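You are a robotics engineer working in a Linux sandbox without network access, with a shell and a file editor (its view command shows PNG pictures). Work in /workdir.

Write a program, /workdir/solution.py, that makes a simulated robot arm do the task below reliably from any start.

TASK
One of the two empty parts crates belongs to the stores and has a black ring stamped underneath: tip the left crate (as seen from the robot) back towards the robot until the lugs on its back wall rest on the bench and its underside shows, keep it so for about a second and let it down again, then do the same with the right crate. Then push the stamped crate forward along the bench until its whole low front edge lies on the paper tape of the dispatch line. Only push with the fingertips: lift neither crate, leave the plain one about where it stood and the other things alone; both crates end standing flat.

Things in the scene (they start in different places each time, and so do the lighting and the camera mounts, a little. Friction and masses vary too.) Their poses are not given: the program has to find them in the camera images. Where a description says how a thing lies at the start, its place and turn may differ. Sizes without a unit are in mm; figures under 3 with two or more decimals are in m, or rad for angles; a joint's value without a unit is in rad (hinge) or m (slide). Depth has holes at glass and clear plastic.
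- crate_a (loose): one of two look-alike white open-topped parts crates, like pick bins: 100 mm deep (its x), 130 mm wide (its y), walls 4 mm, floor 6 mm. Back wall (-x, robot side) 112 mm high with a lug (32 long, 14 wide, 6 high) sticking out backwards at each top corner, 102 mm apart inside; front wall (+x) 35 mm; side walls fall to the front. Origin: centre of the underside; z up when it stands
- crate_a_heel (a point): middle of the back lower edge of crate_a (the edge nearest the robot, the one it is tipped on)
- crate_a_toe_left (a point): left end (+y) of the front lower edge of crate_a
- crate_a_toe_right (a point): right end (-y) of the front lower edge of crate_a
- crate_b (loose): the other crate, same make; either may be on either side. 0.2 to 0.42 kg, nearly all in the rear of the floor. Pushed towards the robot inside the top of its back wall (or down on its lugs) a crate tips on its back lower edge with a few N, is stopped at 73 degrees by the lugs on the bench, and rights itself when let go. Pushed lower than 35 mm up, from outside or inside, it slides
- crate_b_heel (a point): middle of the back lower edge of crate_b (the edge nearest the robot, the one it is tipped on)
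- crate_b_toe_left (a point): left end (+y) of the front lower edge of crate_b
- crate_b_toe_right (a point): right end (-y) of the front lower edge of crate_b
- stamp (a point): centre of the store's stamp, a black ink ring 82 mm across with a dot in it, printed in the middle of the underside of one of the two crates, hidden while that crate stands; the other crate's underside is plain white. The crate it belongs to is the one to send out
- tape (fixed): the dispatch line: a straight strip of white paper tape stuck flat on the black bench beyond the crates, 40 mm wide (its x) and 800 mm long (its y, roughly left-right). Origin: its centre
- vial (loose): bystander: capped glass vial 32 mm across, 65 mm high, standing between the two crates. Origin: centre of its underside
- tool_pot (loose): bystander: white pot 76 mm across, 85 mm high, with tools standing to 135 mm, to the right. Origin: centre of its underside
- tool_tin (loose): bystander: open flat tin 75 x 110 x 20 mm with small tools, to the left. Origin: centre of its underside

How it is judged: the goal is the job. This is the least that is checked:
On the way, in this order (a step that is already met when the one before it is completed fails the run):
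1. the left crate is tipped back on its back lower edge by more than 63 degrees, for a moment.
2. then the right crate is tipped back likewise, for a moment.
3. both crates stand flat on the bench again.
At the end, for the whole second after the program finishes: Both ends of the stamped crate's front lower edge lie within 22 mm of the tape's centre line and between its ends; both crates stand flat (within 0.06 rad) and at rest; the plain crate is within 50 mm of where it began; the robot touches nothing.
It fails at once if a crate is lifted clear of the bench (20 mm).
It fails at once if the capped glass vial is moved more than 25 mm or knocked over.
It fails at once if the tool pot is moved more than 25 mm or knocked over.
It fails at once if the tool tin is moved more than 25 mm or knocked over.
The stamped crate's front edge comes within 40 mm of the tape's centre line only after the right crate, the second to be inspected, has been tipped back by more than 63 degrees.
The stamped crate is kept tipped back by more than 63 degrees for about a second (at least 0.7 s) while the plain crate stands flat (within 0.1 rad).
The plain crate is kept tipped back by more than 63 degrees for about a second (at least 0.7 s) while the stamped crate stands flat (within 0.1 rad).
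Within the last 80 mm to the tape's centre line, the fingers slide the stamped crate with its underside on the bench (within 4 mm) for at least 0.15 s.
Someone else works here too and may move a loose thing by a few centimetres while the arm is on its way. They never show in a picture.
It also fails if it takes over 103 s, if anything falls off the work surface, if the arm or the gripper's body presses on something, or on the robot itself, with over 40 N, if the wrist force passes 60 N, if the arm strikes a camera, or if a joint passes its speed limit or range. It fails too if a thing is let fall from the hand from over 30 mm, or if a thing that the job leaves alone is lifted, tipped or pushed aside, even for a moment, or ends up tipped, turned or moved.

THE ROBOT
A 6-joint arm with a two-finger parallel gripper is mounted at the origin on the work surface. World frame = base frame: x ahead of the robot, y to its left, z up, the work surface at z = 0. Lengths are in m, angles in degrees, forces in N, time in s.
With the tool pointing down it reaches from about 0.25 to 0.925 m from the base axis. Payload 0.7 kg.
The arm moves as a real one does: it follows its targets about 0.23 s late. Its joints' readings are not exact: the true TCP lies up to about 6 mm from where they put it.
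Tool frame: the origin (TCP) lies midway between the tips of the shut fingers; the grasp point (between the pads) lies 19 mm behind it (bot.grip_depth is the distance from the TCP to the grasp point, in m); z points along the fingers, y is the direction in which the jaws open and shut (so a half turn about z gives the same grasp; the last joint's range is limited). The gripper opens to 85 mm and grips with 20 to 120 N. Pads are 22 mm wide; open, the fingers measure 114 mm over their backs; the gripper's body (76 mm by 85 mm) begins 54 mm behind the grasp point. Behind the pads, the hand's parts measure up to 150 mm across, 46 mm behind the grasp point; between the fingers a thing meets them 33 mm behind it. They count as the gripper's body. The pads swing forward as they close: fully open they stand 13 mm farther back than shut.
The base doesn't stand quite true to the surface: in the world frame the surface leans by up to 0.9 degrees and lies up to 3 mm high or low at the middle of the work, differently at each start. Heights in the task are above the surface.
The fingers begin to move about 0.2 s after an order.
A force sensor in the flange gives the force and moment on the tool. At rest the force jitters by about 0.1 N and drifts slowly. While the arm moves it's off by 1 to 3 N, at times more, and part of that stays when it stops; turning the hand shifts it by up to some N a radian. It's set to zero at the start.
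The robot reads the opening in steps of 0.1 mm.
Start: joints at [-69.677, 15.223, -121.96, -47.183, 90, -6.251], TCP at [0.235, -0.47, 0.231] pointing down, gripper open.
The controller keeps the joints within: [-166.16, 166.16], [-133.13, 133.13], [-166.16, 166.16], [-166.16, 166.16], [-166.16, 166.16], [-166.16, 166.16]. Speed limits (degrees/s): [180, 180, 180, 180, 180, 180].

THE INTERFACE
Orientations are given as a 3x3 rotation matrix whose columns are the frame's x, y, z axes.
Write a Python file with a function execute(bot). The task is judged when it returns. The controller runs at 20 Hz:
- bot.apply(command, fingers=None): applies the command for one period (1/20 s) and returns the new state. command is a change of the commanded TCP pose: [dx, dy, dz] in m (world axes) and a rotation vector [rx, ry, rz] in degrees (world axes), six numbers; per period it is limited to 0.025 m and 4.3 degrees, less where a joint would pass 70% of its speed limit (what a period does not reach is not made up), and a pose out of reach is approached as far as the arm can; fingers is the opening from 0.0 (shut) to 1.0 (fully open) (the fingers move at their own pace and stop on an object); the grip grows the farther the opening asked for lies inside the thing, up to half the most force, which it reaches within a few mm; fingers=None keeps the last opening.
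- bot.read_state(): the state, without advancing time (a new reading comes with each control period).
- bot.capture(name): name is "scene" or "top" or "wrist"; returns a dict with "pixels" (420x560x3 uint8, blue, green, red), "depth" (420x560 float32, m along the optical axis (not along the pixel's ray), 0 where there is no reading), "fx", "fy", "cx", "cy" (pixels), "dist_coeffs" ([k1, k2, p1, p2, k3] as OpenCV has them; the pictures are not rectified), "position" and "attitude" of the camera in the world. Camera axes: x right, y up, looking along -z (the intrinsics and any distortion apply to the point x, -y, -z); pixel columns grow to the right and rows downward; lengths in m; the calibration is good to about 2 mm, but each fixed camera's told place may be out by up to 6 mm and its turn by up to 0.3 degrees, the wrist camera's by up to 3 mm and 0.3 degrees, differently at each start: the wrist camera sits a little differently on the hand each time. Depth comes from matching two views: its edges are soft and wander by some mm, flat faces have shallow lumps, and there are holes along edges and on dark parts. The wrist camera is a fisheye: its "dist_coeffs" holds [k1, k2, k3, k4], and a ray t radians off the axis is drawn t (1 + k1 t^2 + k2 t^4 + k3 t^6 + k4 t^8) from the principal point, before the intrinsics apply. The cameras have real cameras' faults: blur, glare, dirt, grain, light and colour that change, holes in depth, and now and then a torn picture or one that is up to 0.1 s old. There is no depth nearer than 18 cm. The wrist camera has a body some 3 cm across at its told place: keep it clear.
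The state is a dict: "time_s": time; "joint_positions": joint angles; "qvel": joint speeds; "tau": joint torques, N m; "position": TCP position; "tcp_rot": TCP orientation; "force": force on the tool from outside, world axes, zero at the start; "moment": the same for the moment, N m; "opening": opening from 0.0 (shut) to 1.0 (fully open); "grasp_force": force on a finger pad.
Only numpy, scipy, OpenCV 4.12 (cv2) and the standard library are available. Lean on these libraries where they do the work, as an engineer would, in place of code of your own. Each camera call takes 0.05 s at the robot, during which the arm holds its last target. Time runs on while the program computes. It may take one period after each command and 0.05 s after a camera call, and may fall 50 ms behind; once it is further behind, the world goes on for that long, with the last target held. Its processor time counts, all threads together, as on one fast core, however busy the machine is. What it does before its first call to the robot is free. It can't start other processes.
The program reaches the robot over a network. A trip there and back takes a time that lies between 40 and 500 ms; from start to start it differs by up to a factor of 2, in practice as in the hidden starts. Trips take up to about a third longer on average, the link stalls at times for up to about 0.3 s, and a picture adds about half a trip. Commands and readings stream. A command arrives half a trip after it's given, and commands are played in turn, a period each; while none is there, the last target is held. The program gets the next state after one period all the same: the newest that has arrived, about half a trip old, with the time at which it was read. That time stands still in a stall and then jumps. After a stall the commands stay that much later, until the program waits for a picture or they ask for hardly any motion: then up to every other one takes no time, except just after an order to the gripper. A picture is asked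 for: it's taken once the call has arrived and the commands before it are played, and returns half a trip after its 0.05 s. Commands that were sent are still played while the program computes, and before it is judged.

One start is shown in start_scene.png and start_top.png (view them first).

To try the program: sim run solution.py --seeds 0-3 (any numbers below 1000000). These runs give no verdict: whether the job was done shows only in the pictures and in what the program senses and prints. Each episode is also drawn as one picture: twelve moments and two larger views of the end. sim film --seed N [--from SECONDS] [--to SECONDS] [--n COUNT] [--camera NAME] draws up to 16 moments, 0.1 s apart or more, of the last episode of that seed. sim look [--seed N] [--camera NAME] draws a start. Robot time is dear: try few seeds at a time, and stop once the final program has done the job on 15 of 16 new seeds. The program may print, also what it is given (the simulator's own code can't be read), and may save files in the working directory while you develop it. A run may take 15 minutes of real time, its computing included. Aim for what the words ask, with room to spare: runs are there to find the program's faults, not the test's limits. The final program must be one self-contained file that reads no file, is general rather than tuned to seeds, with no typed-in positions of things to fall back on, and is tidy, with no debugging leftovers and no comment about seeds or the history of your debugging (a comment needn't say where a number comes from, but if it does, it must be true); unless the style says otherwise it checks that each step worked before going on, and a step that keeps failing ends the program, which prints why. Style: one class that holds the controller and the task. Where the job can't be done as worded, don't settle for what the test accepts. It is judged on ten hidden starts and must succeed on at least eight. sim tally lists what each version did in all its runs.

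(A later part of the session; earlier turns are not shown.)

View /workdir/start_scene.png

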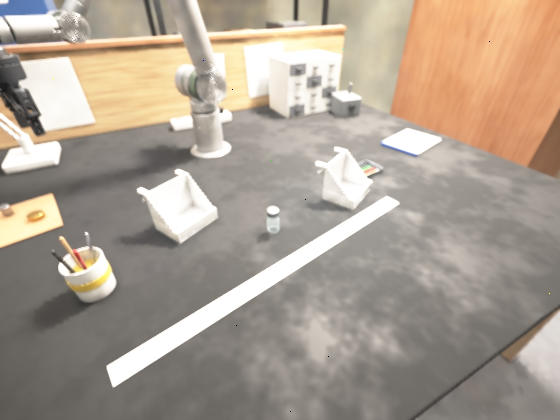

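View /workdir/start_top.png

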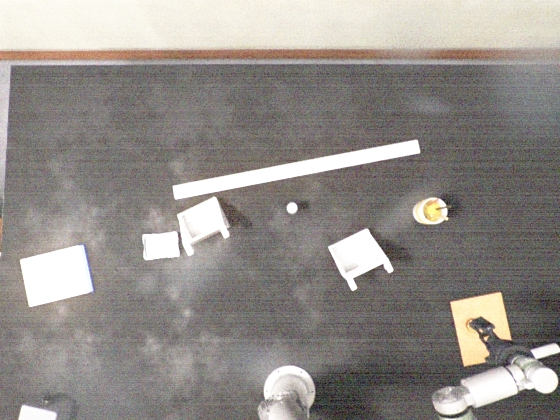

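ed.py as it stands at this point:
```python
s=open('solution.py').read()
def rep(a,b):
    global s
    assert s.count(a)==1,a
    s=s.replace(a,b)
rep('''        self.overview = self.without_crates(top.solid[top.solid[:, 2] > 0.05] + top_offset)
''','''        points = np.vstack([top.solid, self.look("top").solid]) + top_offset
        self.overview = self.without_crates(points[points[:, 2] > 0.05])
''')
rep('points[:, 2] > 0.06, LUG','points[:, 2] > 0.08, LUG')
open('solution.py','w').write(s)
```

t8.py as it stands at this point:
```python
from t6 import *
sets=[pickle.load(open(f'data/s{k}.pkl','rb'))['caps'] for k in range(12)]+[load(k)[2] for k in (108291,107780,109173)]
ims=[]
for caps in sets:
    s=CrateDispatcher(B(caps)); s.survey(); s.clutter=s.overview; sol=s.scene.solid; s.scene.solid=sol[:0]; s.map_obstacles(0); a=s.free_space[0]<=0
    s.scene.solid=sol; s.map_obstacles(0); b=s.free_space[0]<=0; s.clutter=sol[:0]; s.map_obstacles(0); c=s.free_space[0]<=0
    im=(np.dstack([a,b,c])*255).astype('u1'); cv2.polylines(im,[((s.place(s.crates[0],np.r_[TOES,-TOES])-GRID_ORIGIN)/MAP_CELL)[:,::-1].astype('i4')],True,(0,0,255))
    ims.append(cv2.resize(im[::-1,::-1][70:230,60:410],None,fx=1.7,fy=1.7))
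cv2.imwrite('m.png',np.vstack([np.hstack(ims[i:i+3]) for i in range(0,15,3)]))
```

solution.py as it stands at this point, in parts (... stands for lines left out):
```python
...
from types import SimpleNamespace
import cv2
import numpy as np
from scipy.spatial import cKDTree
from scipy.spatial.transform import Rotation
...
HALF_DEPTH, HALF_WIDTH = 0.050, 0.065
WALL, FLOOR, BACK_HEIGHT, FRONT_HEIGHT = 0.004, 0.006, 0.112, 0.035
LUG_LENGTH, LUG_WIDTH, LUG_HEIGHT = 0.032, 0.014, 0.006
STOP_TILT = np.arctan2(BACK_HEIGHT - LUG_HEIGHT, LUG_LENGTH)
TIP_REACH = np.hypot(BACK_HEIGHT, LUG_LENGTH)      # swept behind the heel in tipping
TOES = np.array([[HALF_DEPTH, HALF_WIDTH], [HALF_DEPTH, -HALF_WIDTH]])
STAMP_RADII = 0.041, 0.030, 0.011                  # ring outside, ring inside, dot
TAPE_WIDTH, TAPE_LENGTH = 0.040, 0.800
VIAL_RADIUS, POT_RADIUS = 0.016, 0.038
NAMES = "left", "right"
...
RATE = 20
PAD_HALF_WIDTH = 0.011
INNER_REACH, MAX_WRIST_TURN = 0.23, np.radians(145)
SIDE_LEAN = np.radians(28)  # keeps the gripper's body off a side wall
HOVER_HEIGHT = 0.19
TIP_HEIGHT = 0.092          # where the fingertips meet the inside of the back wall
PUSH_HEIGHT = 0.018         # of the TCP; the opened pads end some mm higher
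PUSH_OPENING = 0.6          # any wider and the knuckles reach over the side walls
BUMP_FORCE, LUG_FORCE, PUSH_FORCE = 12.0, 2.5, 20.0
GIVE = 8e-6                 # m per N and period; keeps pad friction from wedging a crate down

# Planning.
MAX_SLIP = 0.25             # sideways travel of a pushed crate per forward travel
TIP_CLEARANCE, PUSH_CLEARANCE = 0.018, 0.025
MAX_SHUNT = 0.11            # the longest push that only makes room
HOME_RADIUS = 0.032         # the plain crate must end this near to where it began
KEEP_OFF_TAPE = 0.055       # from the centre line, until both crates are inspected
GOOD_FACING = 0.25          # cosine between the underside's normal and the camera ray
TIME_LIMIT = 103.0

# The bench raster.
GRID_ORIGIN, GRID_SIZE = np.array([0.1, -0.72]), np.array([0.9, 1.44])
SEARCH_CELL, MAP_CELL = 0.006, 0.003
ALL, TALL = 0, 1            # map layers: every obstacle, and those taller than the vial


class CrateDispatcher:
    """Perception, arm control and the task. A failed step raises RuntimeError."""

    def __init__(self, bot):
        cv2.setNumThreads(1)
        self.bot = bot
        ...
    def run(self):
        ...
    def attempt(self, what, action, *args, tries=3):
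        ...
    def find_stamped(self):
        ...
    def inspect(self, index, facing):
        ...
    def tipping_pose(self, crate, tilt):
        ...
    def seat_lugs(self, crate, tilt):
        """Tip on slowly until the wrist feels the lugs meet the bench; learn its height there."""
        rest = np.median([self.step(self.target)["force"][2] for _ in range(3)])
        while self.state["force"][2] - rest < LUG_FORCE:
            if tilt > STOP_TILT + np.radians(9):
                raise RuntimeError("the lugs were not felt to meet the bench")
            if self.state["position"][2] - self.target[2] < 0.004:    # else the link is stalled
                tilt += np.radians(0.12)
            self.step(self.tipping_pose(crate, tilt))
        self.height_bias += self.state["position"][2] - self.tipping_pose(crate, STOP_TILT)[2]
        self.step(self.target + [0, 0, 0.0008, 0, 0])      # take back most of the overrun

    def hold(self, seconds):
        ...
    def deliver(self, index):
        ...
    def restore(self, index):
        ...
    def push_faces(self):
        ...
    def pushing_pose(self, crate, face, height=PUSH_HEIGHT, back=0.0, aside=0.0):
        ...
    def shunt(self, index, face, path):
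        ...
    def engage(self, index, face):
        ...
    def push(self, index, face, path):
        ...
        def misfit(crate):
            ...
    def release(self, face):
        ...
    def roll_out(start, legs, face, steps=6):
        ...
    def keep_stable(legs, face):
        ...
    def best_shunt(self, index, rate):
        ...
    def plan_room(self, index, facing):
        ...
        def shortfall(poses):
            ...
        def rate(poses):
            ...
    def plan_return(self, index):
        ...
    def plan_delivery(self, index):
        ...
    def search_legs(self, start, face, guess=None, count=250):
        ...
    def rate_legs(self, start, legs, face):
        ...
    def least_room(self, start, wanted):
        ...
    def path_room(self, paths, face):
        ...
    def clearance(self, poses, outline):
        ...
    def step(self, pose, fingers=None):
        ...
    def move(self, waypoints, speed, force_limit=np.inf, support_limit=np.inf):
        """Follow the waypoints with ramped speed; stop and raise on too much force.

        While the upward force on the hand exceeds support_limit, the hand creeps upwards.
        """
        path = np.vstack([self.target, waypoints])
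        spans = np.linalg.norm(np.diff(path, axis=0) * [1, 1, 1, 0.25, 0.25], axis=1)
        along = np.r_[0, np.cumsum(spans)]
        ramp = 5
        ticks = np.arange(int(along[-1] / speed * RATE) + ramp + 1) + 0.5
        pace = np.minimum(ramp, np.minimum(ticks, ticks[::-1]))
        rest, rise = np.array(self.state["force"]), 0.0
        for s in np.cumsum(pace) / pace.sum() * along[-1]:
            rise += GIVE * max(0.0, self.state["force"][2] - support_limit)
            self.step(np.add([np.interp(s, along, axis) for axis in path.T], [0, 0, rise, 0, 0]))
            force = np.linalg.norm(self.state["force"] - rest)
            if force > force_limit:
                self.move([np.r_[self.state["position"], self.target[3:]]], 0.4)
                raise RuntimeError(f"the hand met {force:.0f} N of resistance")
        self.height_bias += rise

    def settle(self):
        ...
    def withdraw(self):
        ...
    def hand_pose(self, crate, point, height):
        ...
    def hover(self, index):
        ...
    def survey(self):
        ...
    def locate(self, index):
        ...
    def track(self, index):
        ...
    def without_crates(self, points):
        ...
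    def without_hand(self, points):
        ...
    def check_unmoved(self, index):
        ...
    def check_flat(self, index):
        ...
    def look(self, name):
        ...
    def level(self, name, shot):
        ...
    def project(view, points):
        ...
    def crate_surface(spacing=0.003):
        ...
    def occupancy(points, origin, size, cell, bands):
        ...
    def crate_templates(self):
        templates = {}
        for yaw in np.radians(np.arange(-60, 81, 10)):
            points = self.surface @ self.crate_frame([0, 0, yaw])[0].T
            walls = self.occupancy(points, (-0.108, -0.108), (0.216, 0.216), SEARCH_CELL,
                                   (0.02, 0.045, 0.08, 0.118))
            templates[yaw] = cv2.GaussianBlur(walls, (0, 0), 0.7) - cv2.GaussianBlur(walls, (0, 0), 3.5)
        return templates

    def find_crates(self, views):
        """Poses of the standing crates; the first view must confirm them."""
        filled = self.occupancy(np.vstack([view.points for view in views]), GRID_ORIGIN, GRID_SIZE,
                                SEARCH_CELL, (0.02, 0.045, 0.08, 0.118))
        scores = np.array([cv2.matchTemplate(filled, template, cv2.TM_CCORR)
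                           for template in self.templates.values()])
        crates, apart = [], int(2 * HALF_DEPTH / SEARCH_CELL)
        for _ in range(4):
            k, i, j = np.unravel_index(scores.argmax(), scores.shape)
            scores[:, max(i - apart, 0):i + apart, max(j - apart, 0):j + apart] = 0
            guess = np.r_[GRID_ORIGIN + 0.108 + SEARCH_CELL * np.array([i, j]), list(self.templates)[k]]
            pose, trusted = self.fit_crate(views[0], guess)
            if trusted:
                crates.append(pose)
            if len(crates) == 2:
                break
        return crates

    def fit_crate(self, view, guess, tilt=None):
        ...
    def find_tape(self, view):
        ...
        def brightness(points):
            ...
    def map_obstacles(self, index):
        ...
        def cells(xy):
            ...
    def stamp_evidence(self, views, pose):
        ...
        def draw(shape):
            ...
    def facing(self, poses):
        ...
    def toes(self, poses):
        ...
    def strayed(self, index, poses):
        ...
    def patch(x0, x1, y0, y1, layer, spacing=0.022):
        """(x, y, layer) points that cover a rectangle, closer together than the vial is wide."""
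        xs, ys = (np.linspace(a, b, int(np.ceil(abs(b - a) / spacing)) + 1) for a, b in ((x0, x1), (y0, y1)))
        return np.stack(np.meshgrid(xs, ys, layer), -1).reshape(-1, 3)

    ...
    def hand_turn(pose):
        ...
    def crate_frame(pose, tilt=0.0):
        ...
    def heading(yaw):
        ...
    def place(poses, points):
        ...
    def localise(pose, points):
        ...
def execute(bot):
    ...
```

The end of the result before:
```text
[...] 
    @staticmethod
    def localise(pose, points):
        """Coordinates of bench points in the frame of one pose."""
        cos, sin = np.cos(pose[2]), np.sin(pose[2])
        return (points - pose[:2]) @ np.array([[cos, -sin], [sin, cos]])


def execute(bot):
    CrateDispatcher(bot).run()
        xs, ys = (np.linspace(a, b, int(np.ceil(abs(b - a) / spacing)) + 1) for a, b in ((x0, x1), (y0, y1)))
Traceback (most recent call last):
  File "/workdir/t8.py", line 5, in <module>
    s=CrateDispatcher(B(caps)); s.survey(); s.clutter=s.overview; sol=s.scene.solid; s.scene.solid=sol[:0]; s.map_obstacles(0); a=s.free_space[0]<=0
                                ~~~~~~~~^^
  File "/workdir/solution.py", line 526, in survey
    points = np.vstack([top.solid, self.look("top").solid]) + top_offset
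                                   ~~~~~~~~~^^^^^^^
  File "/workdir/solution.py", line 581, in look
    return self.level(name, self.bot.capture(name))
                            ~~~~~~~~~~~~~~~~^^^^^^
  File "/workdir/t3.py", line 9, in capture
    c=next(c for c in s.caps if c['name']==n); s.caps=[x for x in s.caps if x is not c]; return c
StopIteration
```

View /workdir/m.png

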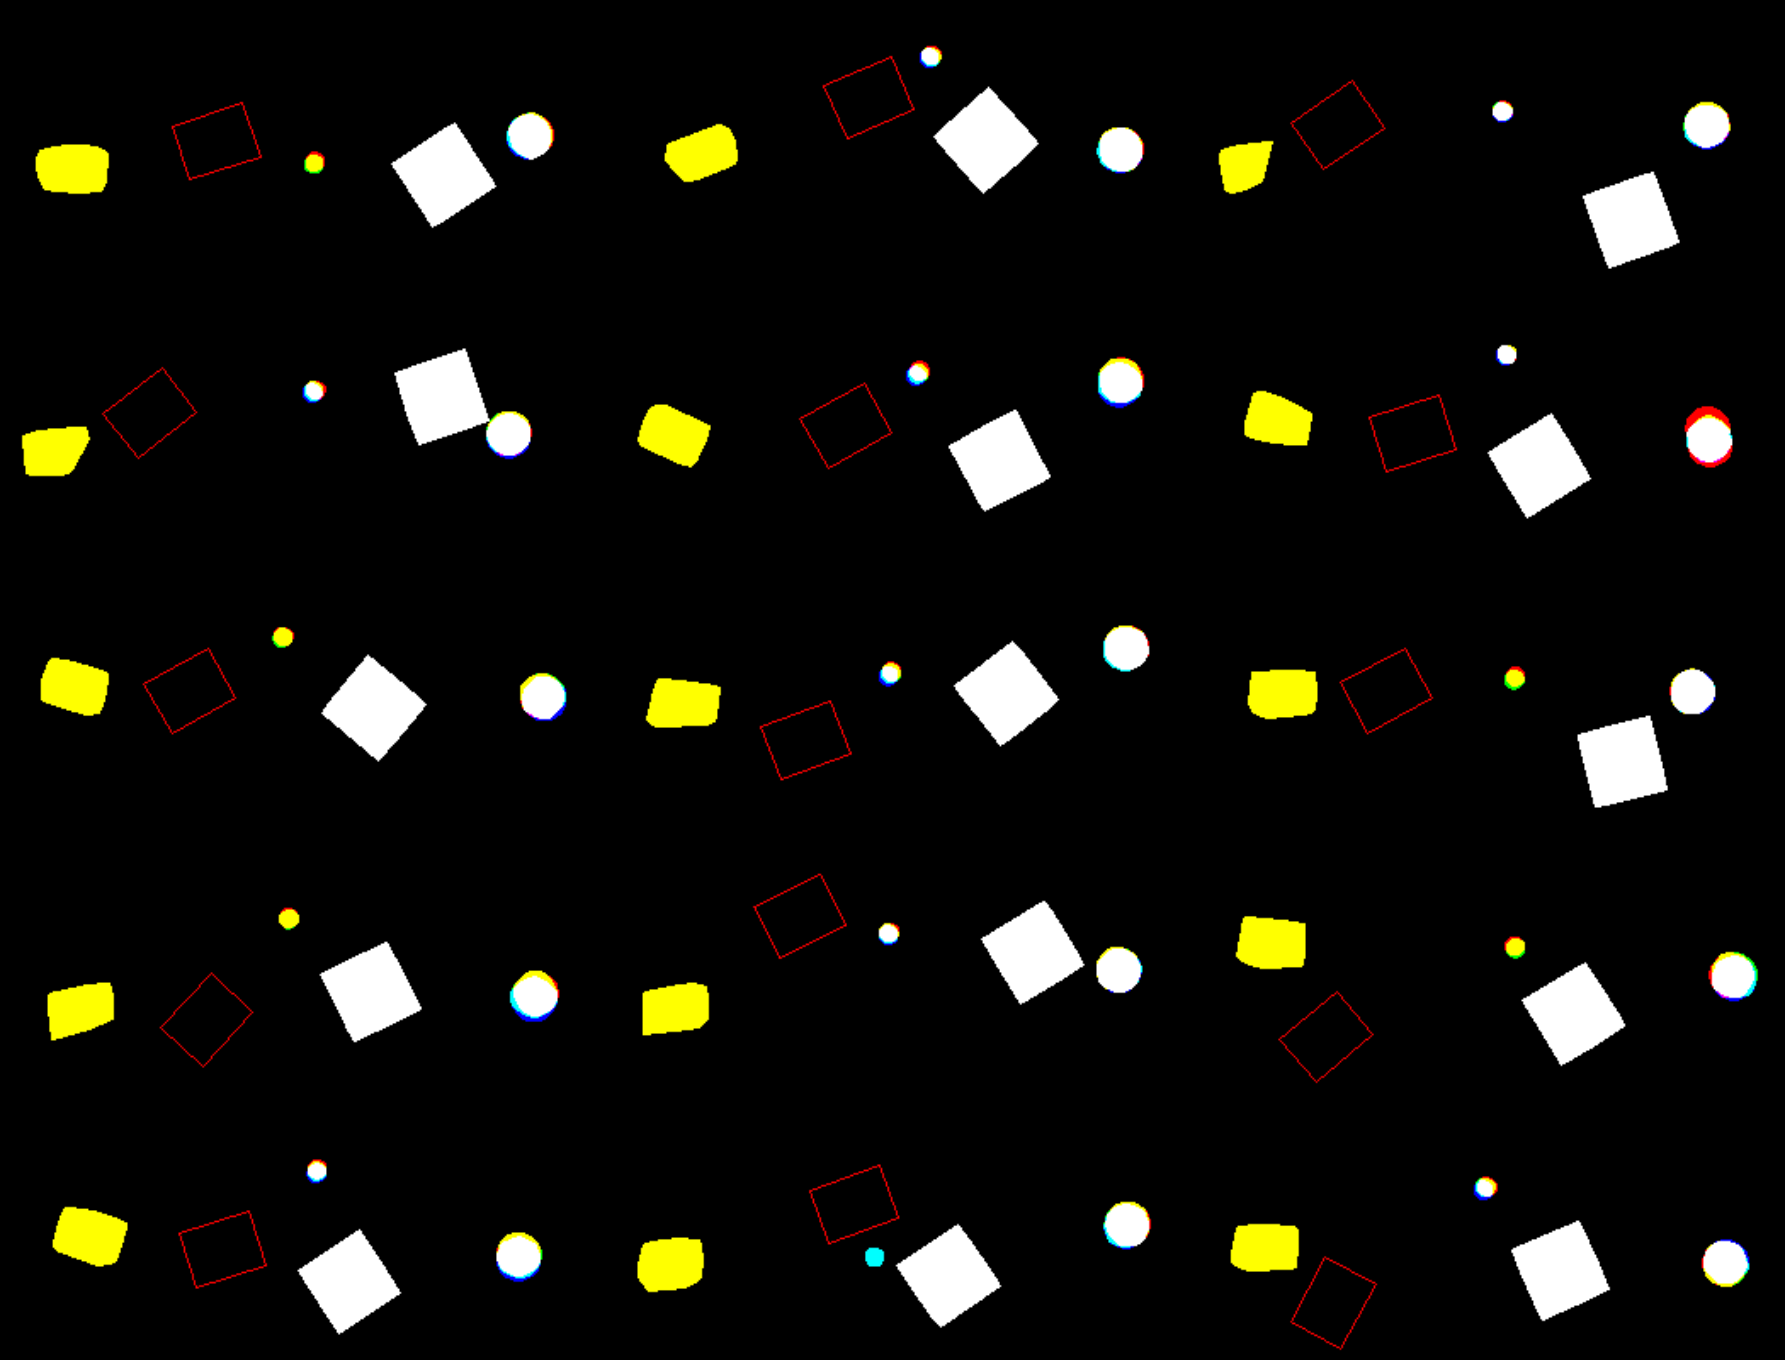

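```bash
cd /workdir; cat > ed.py <<'E'
s=open('solution.py').read()
def rep(a,b):
    global s
    assert s.count(a)==1,a
    s=s.replace(a,b)
rep('''        while self.state["force"][2] - rest < LUG_FORCE:
            if tilt > STOP_TILT + np.radians(9):
''','''        deadline = self.state["time_s"] + 9.0
        while self.state["force"][2] - rest < LUG_FORCE:
            if tilt > STOP_TILT + np.radians(9) or self.state["time_s"] > deadline:
''')
rep('self.height_bias += rise','self.bench_level += rise')
rep('# any wider and the knuckles reach over the side walls','# keeps the knuckles between the side walls')
rep('SEARCH_CELL, MAP_CELL = 0.006, 0.003\n','SEARCH_CELL, MAP_CELL = 0.006, 0.003\nTEMPLATE_SIZE = np.array([0.216, 0.216])\nHEIGHT_BANDS = 0.02, 0.045, 0.08, 0.118\n')
rep('''(-0.108, -0.108), (0.216, 0.216), SEARCH_CELL,
                                   (0.02, 0.045, 0.08, 0.118))''','-TEMPLATE_SIZE / 2, TEMPLATE_SIZE, SEARCH_CELL, HEIGHT_BANDS)')
rep('SEARCH_CELL, (0.02, 0.045, 0.08, 0.118))','SEARCH_CELL, HEIGHT_BANDS)')
rep('''            guess = np.r_[GRID_ORIGIN + 0.108 + SEARCH_CELL * np.array([i, j]), list(self.templates)[k]]
            pose, trusted = self.fit_crate(views[0], guess)
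''','''            centre = GRID_ORIGIN + TEMPLATE_SIZE / 2 + SEARCH_CELL * np.array([i, j])
            pose, trusted = self.fit_crate(views[0], np.r_[centre, list(self.templates)[k]])
''')
rep('''abs(b - a) / spacing)) + 1) for a, b in ((x0, x1), (y0, y1)))''','''abs(b - a) / spacing)) + 1)
                  for a, b in ((x0, x1), (y0, y1)))''')
open('solution.py','w').write(s)
E
python3 ed.py; sed -i 's/+\[load(k).*//; s/range(0,15,3)/range(0,12,3)/; s/fx=1.7,fy=1.7/fx=1.2,fy=1.2/' t8.py; python3 t8.py && sed -n 296,345p solution.py && sed -n 440,600p solution.py && sim run solution.py --seeds 100-107
```

View /workdir/m.png

```text
                raise RuntimeError("the crate did not follow the fingers")
            self.hand_offset += 0.7 * misfit(crate)[0] * self.heading(crate[2])

    def release(self, face):
        away = -0.009 * self.heading(self.target[3] - face.turn + face.direction)
        self.move([self.target + [*away, 0, 0, 0]], 0.05)
        self.withdraw()

    # ---------------------------------------------------------------- planning

    @staticmethod
    def roll_out(start, legs, face, steps=6):
        """Crate poses along legs of (length, curvature, side slip); takes batches too."""
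        length, curvature, slip = np.moveaxis(np.repeat(legs, steps, axis=-2), -1, 0)
        advance = length / steps
        turn = advance * curvature
        yaw = start[..., 2:] + face.direction + np.cumsum(turn, -1) - turn / 2
        moves = np.stack([advance * (np.cos(yaw) - slip * np.sin(yaw)),
                          advance * (np.sin(yaw) + slip * np.cos(yaw)), turn], -1)
        moves = np.concatenate([np.zeros_like(moves[..., :1, :]), moves], -2)
        return start[..., None, :] + np.cumsum(moves, -2)

    @staticmethod
    def keep_stable(legs, face):
        """Limit the legs, in place, to motions whose line of force stays between the fingers."""
        legs[..., 1] = legs[..., 1].clip(-face.curvature, face.curvature)
        lever, half_span = 0.036 * legs[..., 1] / face.curvature, 0.030
        middle, play = lever / face.lead, half_span / abs(face.lead)
        legs[..., 2] = legs[..., 2].clip(middle - play, middle + play).clip(-MAX_SLIP, MAX_SLIP)

    def best_shunt(self, index, rate):
        """The clear single push with the least cost, as (cost, face, path); rate scores its end."""
        start, options = self.crates[index], []
        for face in (self.forward, *self.shunts):
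            legs = self.rng.uniform([0.005, -1.3 * face.curvature, -1.3 * MAX_SLIP],
                                    [MAX_SHUNT, 1.3 * face.curvature, 1.3 * MAX_SLIP], (400, 1, 3))
            self.keep_stable(legs, face)
            paths = self.roll_out(start, legs, face)
            room = self.path_room(paths, face).min(1)
            cost = (rate(paths[:, -1]) + 6 * legs[:, 0, 0] + 0.3 * face.lean
                    + 30 * np.maximum(0, self.least_room(start, TIP_CLEARANCE) - room))
            cost[room < self.least_room(start, 0.008)] = np.inf
            options.append((cost.min(), face, paths[cost.argmin()]))
        return min(options, key=lambda option: option[0])

    def plan_room(self, index, facing):
        """A push after which the crate tips clear of everything and shows the camera its underside.

        Returns None if the crate is best tipped where it stands.
        """
        """The least gap between obstacles and (x, y, layer) points in each pose's frame."""
        cells = ((self.place(poses, outline[:, :2]) - GRID_ORIGIN) / MAP_CELL).astype(int)
        cells = cells.clip(0, np.subtract(self.free_space.shape[1:], 1))
        return self.free_space[outline[:, 2].astype(int), cells[..., 0], cells[..., 1]].min(-1)

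    # ------------------------------------------------------------- arm control

    def step(self, pose, fingers=None):
        turn = self.hand_turn(pose) * self.hand_turn(self.target).inv()
        self.state = self.bot.apply([*(pose - self.target)[:3], *turn.as_rotvec(degrees=True)], fingers)
        self.target = np.array(pose)
        return self.state

    def move(self, waypoints, speed, force_limit=np.inf, support_limit=np.inf):
        """Follow the waypoints with ramped speed; stop and raise on too much force.

        While the upward force on the hand exceeds support_limit, the hand creeps upwards.
        """
        path = np.vstack([self.target, waypoints])
        spans = np.linalg.norm(np.diff(path, axis=0) * [1, 1, 1, 0.25, 0.25], axis=1)
        along = np.r_[0, np.cumsum(spans)]
        ramp = 5
        ticks = np.arange(int(along[-1] / speed * RATE) + ramp + 1) + 0.5
        pace = np.minimum(ramp, np.minimum(ticks, ticks[::-1]))
        rest, rise = np.array(self.state["force"]), 0.0
        for s in np.cumsum(pace) / pace.sum() * along[-1]:
            rise += GIVE * max(0.0, self.state["force"][2] - support_limit)
            self.step(np.add([np.interp(s, along, axis) for axis in path.T], [0, 0, rise, 0, 0]))
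            force = np.linalg.norm(self.state["force"] - rest)
            if force > force_limit:
                self.move([np.r_[self.state["position"], self.target[3:]]], 0.4)
                raise RuntimeError(f"the hand met {force:.0f} N of resistance")
        self.bench_level += rise

    def settle(self):
        for _ in range(2 * RATE):
            state = self.step(self.target)
            if (np.linalg.norm(state["position"] - self.target[:3]) < 0.003
                    and np.abs(state["qvel"]).max() < 2.0):
                return

    def withdraw(self):
        """Lift the hand straight up, clear of everything on the bench."""
        if self.target[2] < HOVER_HEIGHT - 0.01:
            self.move([np.r_[self.target[:2], HOVER_HEIGHT, self.target[3:]]], 0.18)
        self.settle()

    def hand_pose(self, crate, point, height):
        """The upright hand pose at a point of the crate's frame, in the arm's own coordinates."""
        xy = self.place(crate, [point])[0] + self.hand_offset
        bench = self.bench_level + self.height_bias + self.scene.plane[:2] @ xy
        return np.r_[xy, bench + height, crate[2], 0.0]

    def hover(self, index):
        """Go above a crate, locate it for the hand and map what stands around it."""
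        for _ in range(3):
            crate = self.crates[index]
            self.step(self.target, fingers=PUSH_OPENING)
            self.move([np.r_[self.place(crate, [[-0.025, 0]])[0], HOVER_HEIGHT, crate[2], 0]], 0.3)
            self.settle()
            wrist = self.look("wrist")
            self.track(index)
            if np.linalg.norm(self.crates[index][:2] - crate[:2]) < 0.015:
                break
        crate = self.crates[index]
        seen, trusted = self.fit_crate(wrist, crate)
        shift = seen - crate
        if not trusted or np.linalg.norm(shift[:2]) > 0.022 or abs(shift[2]) > 0.1:
            raise RuntimeError("the wrist and scene cameras disagree about the crate")
        # The hand leans a little against its readings, which tilts the wrist camera's bench.
        lean = wrist.plane[:2] - self.scene.plane[:2]
        self.hand_offset = shift[:2] - lean * HOVER_HEIGHT
        self.bench_level = wrist.plane[2] + lean @ seen[:2]
        points = np.vstack([wrist.solid - [*shift[:2], 0], self.scene.solid])
        self.locate(1 - index)
        self.clutter = np.vstack([self.without_crates(points), self.overview])
        self.map_obstacles(index)

    # -------------------------------------------------------------- perception

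    def survey(self):
        self.scene, top = self.look("scene"), self.look("top")
        self.crates = sorted(self.find_crates([self.scene, top]), key=lambda pose: -pose[1])
        if len(self.crates) != 2:
            raise RuntimeError(f"{len(self.crates)} crates found")
        self.origins = [crate[:2] for crate in self.crates]
        top_offset = np.mean([crate - self.fit_crate(top, crate)[0] for crate in self.crates], 0)
        top_offset = np.r_[top_offset[:2].clip(-0.015, 0.015), 0]
        # Only the top camera sees a vial that stands close behind a crate.
        points = np.vstack([top.solid, self.look("top").solid]) + top_offset
        self.overview = self.without_crates(points[points[:, 2] > 0.05])
        self.tape = self.find_tape(self.scene)
        if self.tape is None:
            self.tape = self.find_tape(top)
            if self.tape is None:
                raise RuntimeError("the tape is not to be seen")
            self.tape += top_offset

    def locate(self, index):
        """Update a crate's pose from a new scene picture; False if it is not seen standing."""
        self.scene = self.look("scene")
        self.scene.points = self.without_hand(self.scene.points)
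        last = self.crates[index]
        pose, trusted = self.fit_crate(self.scene, last)
        for pose in [pose] if trusted else self.find_crates([self.scene]):
            if np.linalg.norm(pose[:2] - last[:2]) < 0.09:
                self.crates[index] = pose
                return True
        return False

    def track(self, index):
        if not any(self.locate(index) for _ in range(3)):
            raise RuntimeError(f"the {NAMES[index]} crate is not seen standing")
        return self.crates[index]

    def without_crates(self, points):
        for crate in self.crates:
            x, y = self.localise(crate, points[:, :2]).T
            rear = HALF_DEPTH + 0.012 + np.where(points[:, 2] > 0.08, LUG_LENGTH, 0.015)
            points = points[(x > HALF_DEPTH + 0.01) | (x < -rear) | (np.abs(y) > HALF_WIDTH + 0.008)]
        return points

    def without_hand(self, points):
        """Drop the depth points that may lie on the hand, except those down at a front wall."""
        tcp = self.target[:3] - [*self.hand_offset, 0]
        x, y, above = ((points - tcp) @ self.hand_turn(self.target).as_matrix()).T
        x, y = np.abs(x), np.abs(y)
        on_hand = (x < np.where(above > 0.055, 0.05, 0.025)) & (y < 0.075) & (above > -0.01)
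        return points[~on_hand | (points[:, 2] < FRONT_HEIGHT)]

    def check_unmoved(self, index):
        """Raise if the crate is seen away from where the hand expects it."""
        before = self.crates[index]
        self.locate(index)
        change = self.crates[index] - before
        if np.linalg.norm(change[:2]) > 0.006 or abs(change[2]) > 0.09:
            raise RuntimeError("the crate has been moved")

    def check_flat(self, index):
        pose = self.track(index)
        if abs(self.fit_crate(self.scene, pose, 0.0)[0][3]) > 0.1:
            raise RuntimeError(f"the {NAMES[index]} crate does not stand flat")

    def look(self, name):
        return self.level(name, self.bot.capture(name))

    def level(self, name, shot):
        """Turn a picture into a view whose coordinates have the bench at z = 0."""
        matrix = np.array([[shot["fx"], 0, shot["cx"]], [0, shot["fy"], shot["cy"]], [0, 0, 1]])
        distortion, depth = np.array(shot["dist_coeffs"], float), shot["depth"]
        if name not in self.rays:
            pixels = np.indices(depth.shape, np.float32)[::-1].reshape(2, -1).T[:, None].copy()
            lens = cv2.fisheye if name == "wrist" else cv2
            x, y = lens.undistortPoints(pixels, matrix, distortion).reshape(-1, 2).T
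            self.rays[name] = np.c_[x, -y, -np.ones_like(x)], np.hypot(x, y) < 1.7
        rays, in_field = self.rays[name]
        attitude, eye = np.array(shot["attitude"]), np.array(shot["position"])
        used = np.flatnonzero(in_field & (depth.ravel() > 0))
        points = (rays[used] * depth.ravel()[used, None]) @ attitude.T + eye
        x, y, z = points.T
        near = (x > 0.2) & (x < 0.95) & (np.abs(y) < 0.62) & (z > -0.03) & (z < 0.16)
seed 100: ran (55.89 s, 0.28 s of it while the program computed)
  peaks (forces smoothed over 0.04 s; joint_speed as a share of its limit): {'wrist_N': 10.14, 'joint_speed': 0.22}
  printed:
    The left crate tipped 73 degrees, stamp evidence +0.00
    The right crate tipped 73 degrees, stamp evidence -1.00
    The left crate is the stamped one
    The toes are [ 2. -2.] mm past the tape's centre line
    The plain crate stands 0 mm from where it began
    Done
seed 101: ran (56.63 s, 0.27 s of it while the program computed)
  peaks (forces smoothed over 0.04 s; joint_speed as a share of its limit): {'wrist_N': 14.79, 'joint_speed': 0.22}
  printed:
    The left crate tipped 73 degrees, stamp evidence -0.34
    The right crate tipped 73 degrees, stamp evidence +1.00
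    The right crate is the stamped one
    The toes are [1. 1.] mm past the tape's centre line
    The plain crate stands 2 mm from where it began
    Done
seed 102: ran (66.54 s, 0.68 s of it while the program computed)
  peaks (forces smoothed over 0.04 s; joint_speed as a share of its limit): {'wrist_N': 10.12, 'joint_speed': 0.43}; upsets: ['crate_a was moved 26 mm at 2.7 s']
  printed:
    Shifting the left crate before tipping it
    The left crate tipped 73 degrees, stamp evidence -1.00
    The right crate tipped 73 degrees, stamp evidence +1.00
    The right crate is the stamped one
    The toes are [ 2. -1.] mm past the tape's centre line
    The plain crate stands 15 mm from where it began
    Done
seed 103: ran (57.29 s, 0.48 s of it while the program computed)
  peaks (forces smoothed over 0.04 s; joint_speed as a share of its limit): {'wrist_N': 11.27, 'joint_speed': 0.2}; upsets: ['crate_a was moved 18 mm at 3.8 s']
  printed:
    The left crate tipped 74 degrees, stamp evidence +0.18
    The right crate tipped 73 degrees, stamp evidence -1.00
    The left crate is the stamped one
    The toes are [ 1. -0.] mm past the tape's centre line
    The plain crate stands 4 mm from where it began
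    Done
seed 104: ran (57.33 s, 0.44 s of it while the program computed)
  peaks (forces smoothed over 0.04 s; joint_speed as a share of its limit): {'wrist_N': 12.13, 'joint_speed': 0.22}
  printed:
    The left crate tipped 74 degrees, stamp evidence +0.17
    The right crate tipped 73 degrees, stamp evidence -1.00
    The left crate is the stamped one
    The toes are [ 1. -0.] mm past the tape's centre line
    The plain crate stands 1 mm from where it began
    Done
seed 105: ran (56.05 s, 0.43 s of it while the program computed)
  peaks (forces smoothed over 0.04 s; joint_speed as a share of its limit): {'wrist_N': 14.43, 'joint_speed': 0.2}; upsets: ['crate_a was moved 29 mm at 21.0 s']
  printed:
    The left crate tipped 74 degrees, stamp evidence +0.00
    The right crate tipped 75 degrees, stamp evidence +1.00
    The right crate is the stamped one
    The toes are [ 1. -1.] mm past the tape's centre line
    The plain crate stands 1 mm from where it began
    Done
seed 106: ran (58.58 s, 0.47 s of it while the program computed)
  peaks (forces smoothed over 0.04 s; joint_speed as a share of its limit): {'wrist_N': 11.93, 'joint_speed': 0.21}
  printed:
    The left crate tipped 72 degrees, stamp evidence +0.05
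    The right crate tipped 73 degrees, stamp evidence -1.00
    The left crate is the stamped one
    The toes are [ 2. -1.] mm past the tape's centre line
    The plain crate stands 0 mm from where it began
    Done
seed 107: ran (58.23 s, 0.47 s of it while the program computed)
  peaks (forces smoothed over 0.04 s; joint_speed as a share of its limit): {'wrist_N': 12.92, 'joint_speed': 0.21}
  printed:
    The left crate tipped 73 degrees, stamp evidence +0.00
    The right crate tipped 74 degrees, stamp evidence +1.00
    The right crate is the stamped one
    The toes are [ 2. -0.] mm past the tape's centre line
    The plain crate stands 2 mm from where it began
    Done
seed 100 drawn, picture: /workdir/pics/film_45_100.png
seed 101 drawn, picture: /workdir/pics/film_45_101.png
seed 102 drawn, picture: /workdir/pics/film_45_102.png
seed 103 drawn, picture: /workdir/pics/film_45_103.png
seed 104 drawn, picture: /workdir/pics/film_45_104.png
seed 105 drawn, picture: /workdir/pics/film_45_105.png
seed 106 drawn, picture: /workdir/pics/film_45_106.png
seed 107 drawn, picture: /workdir/pics/film_45_107.png
8 run
```

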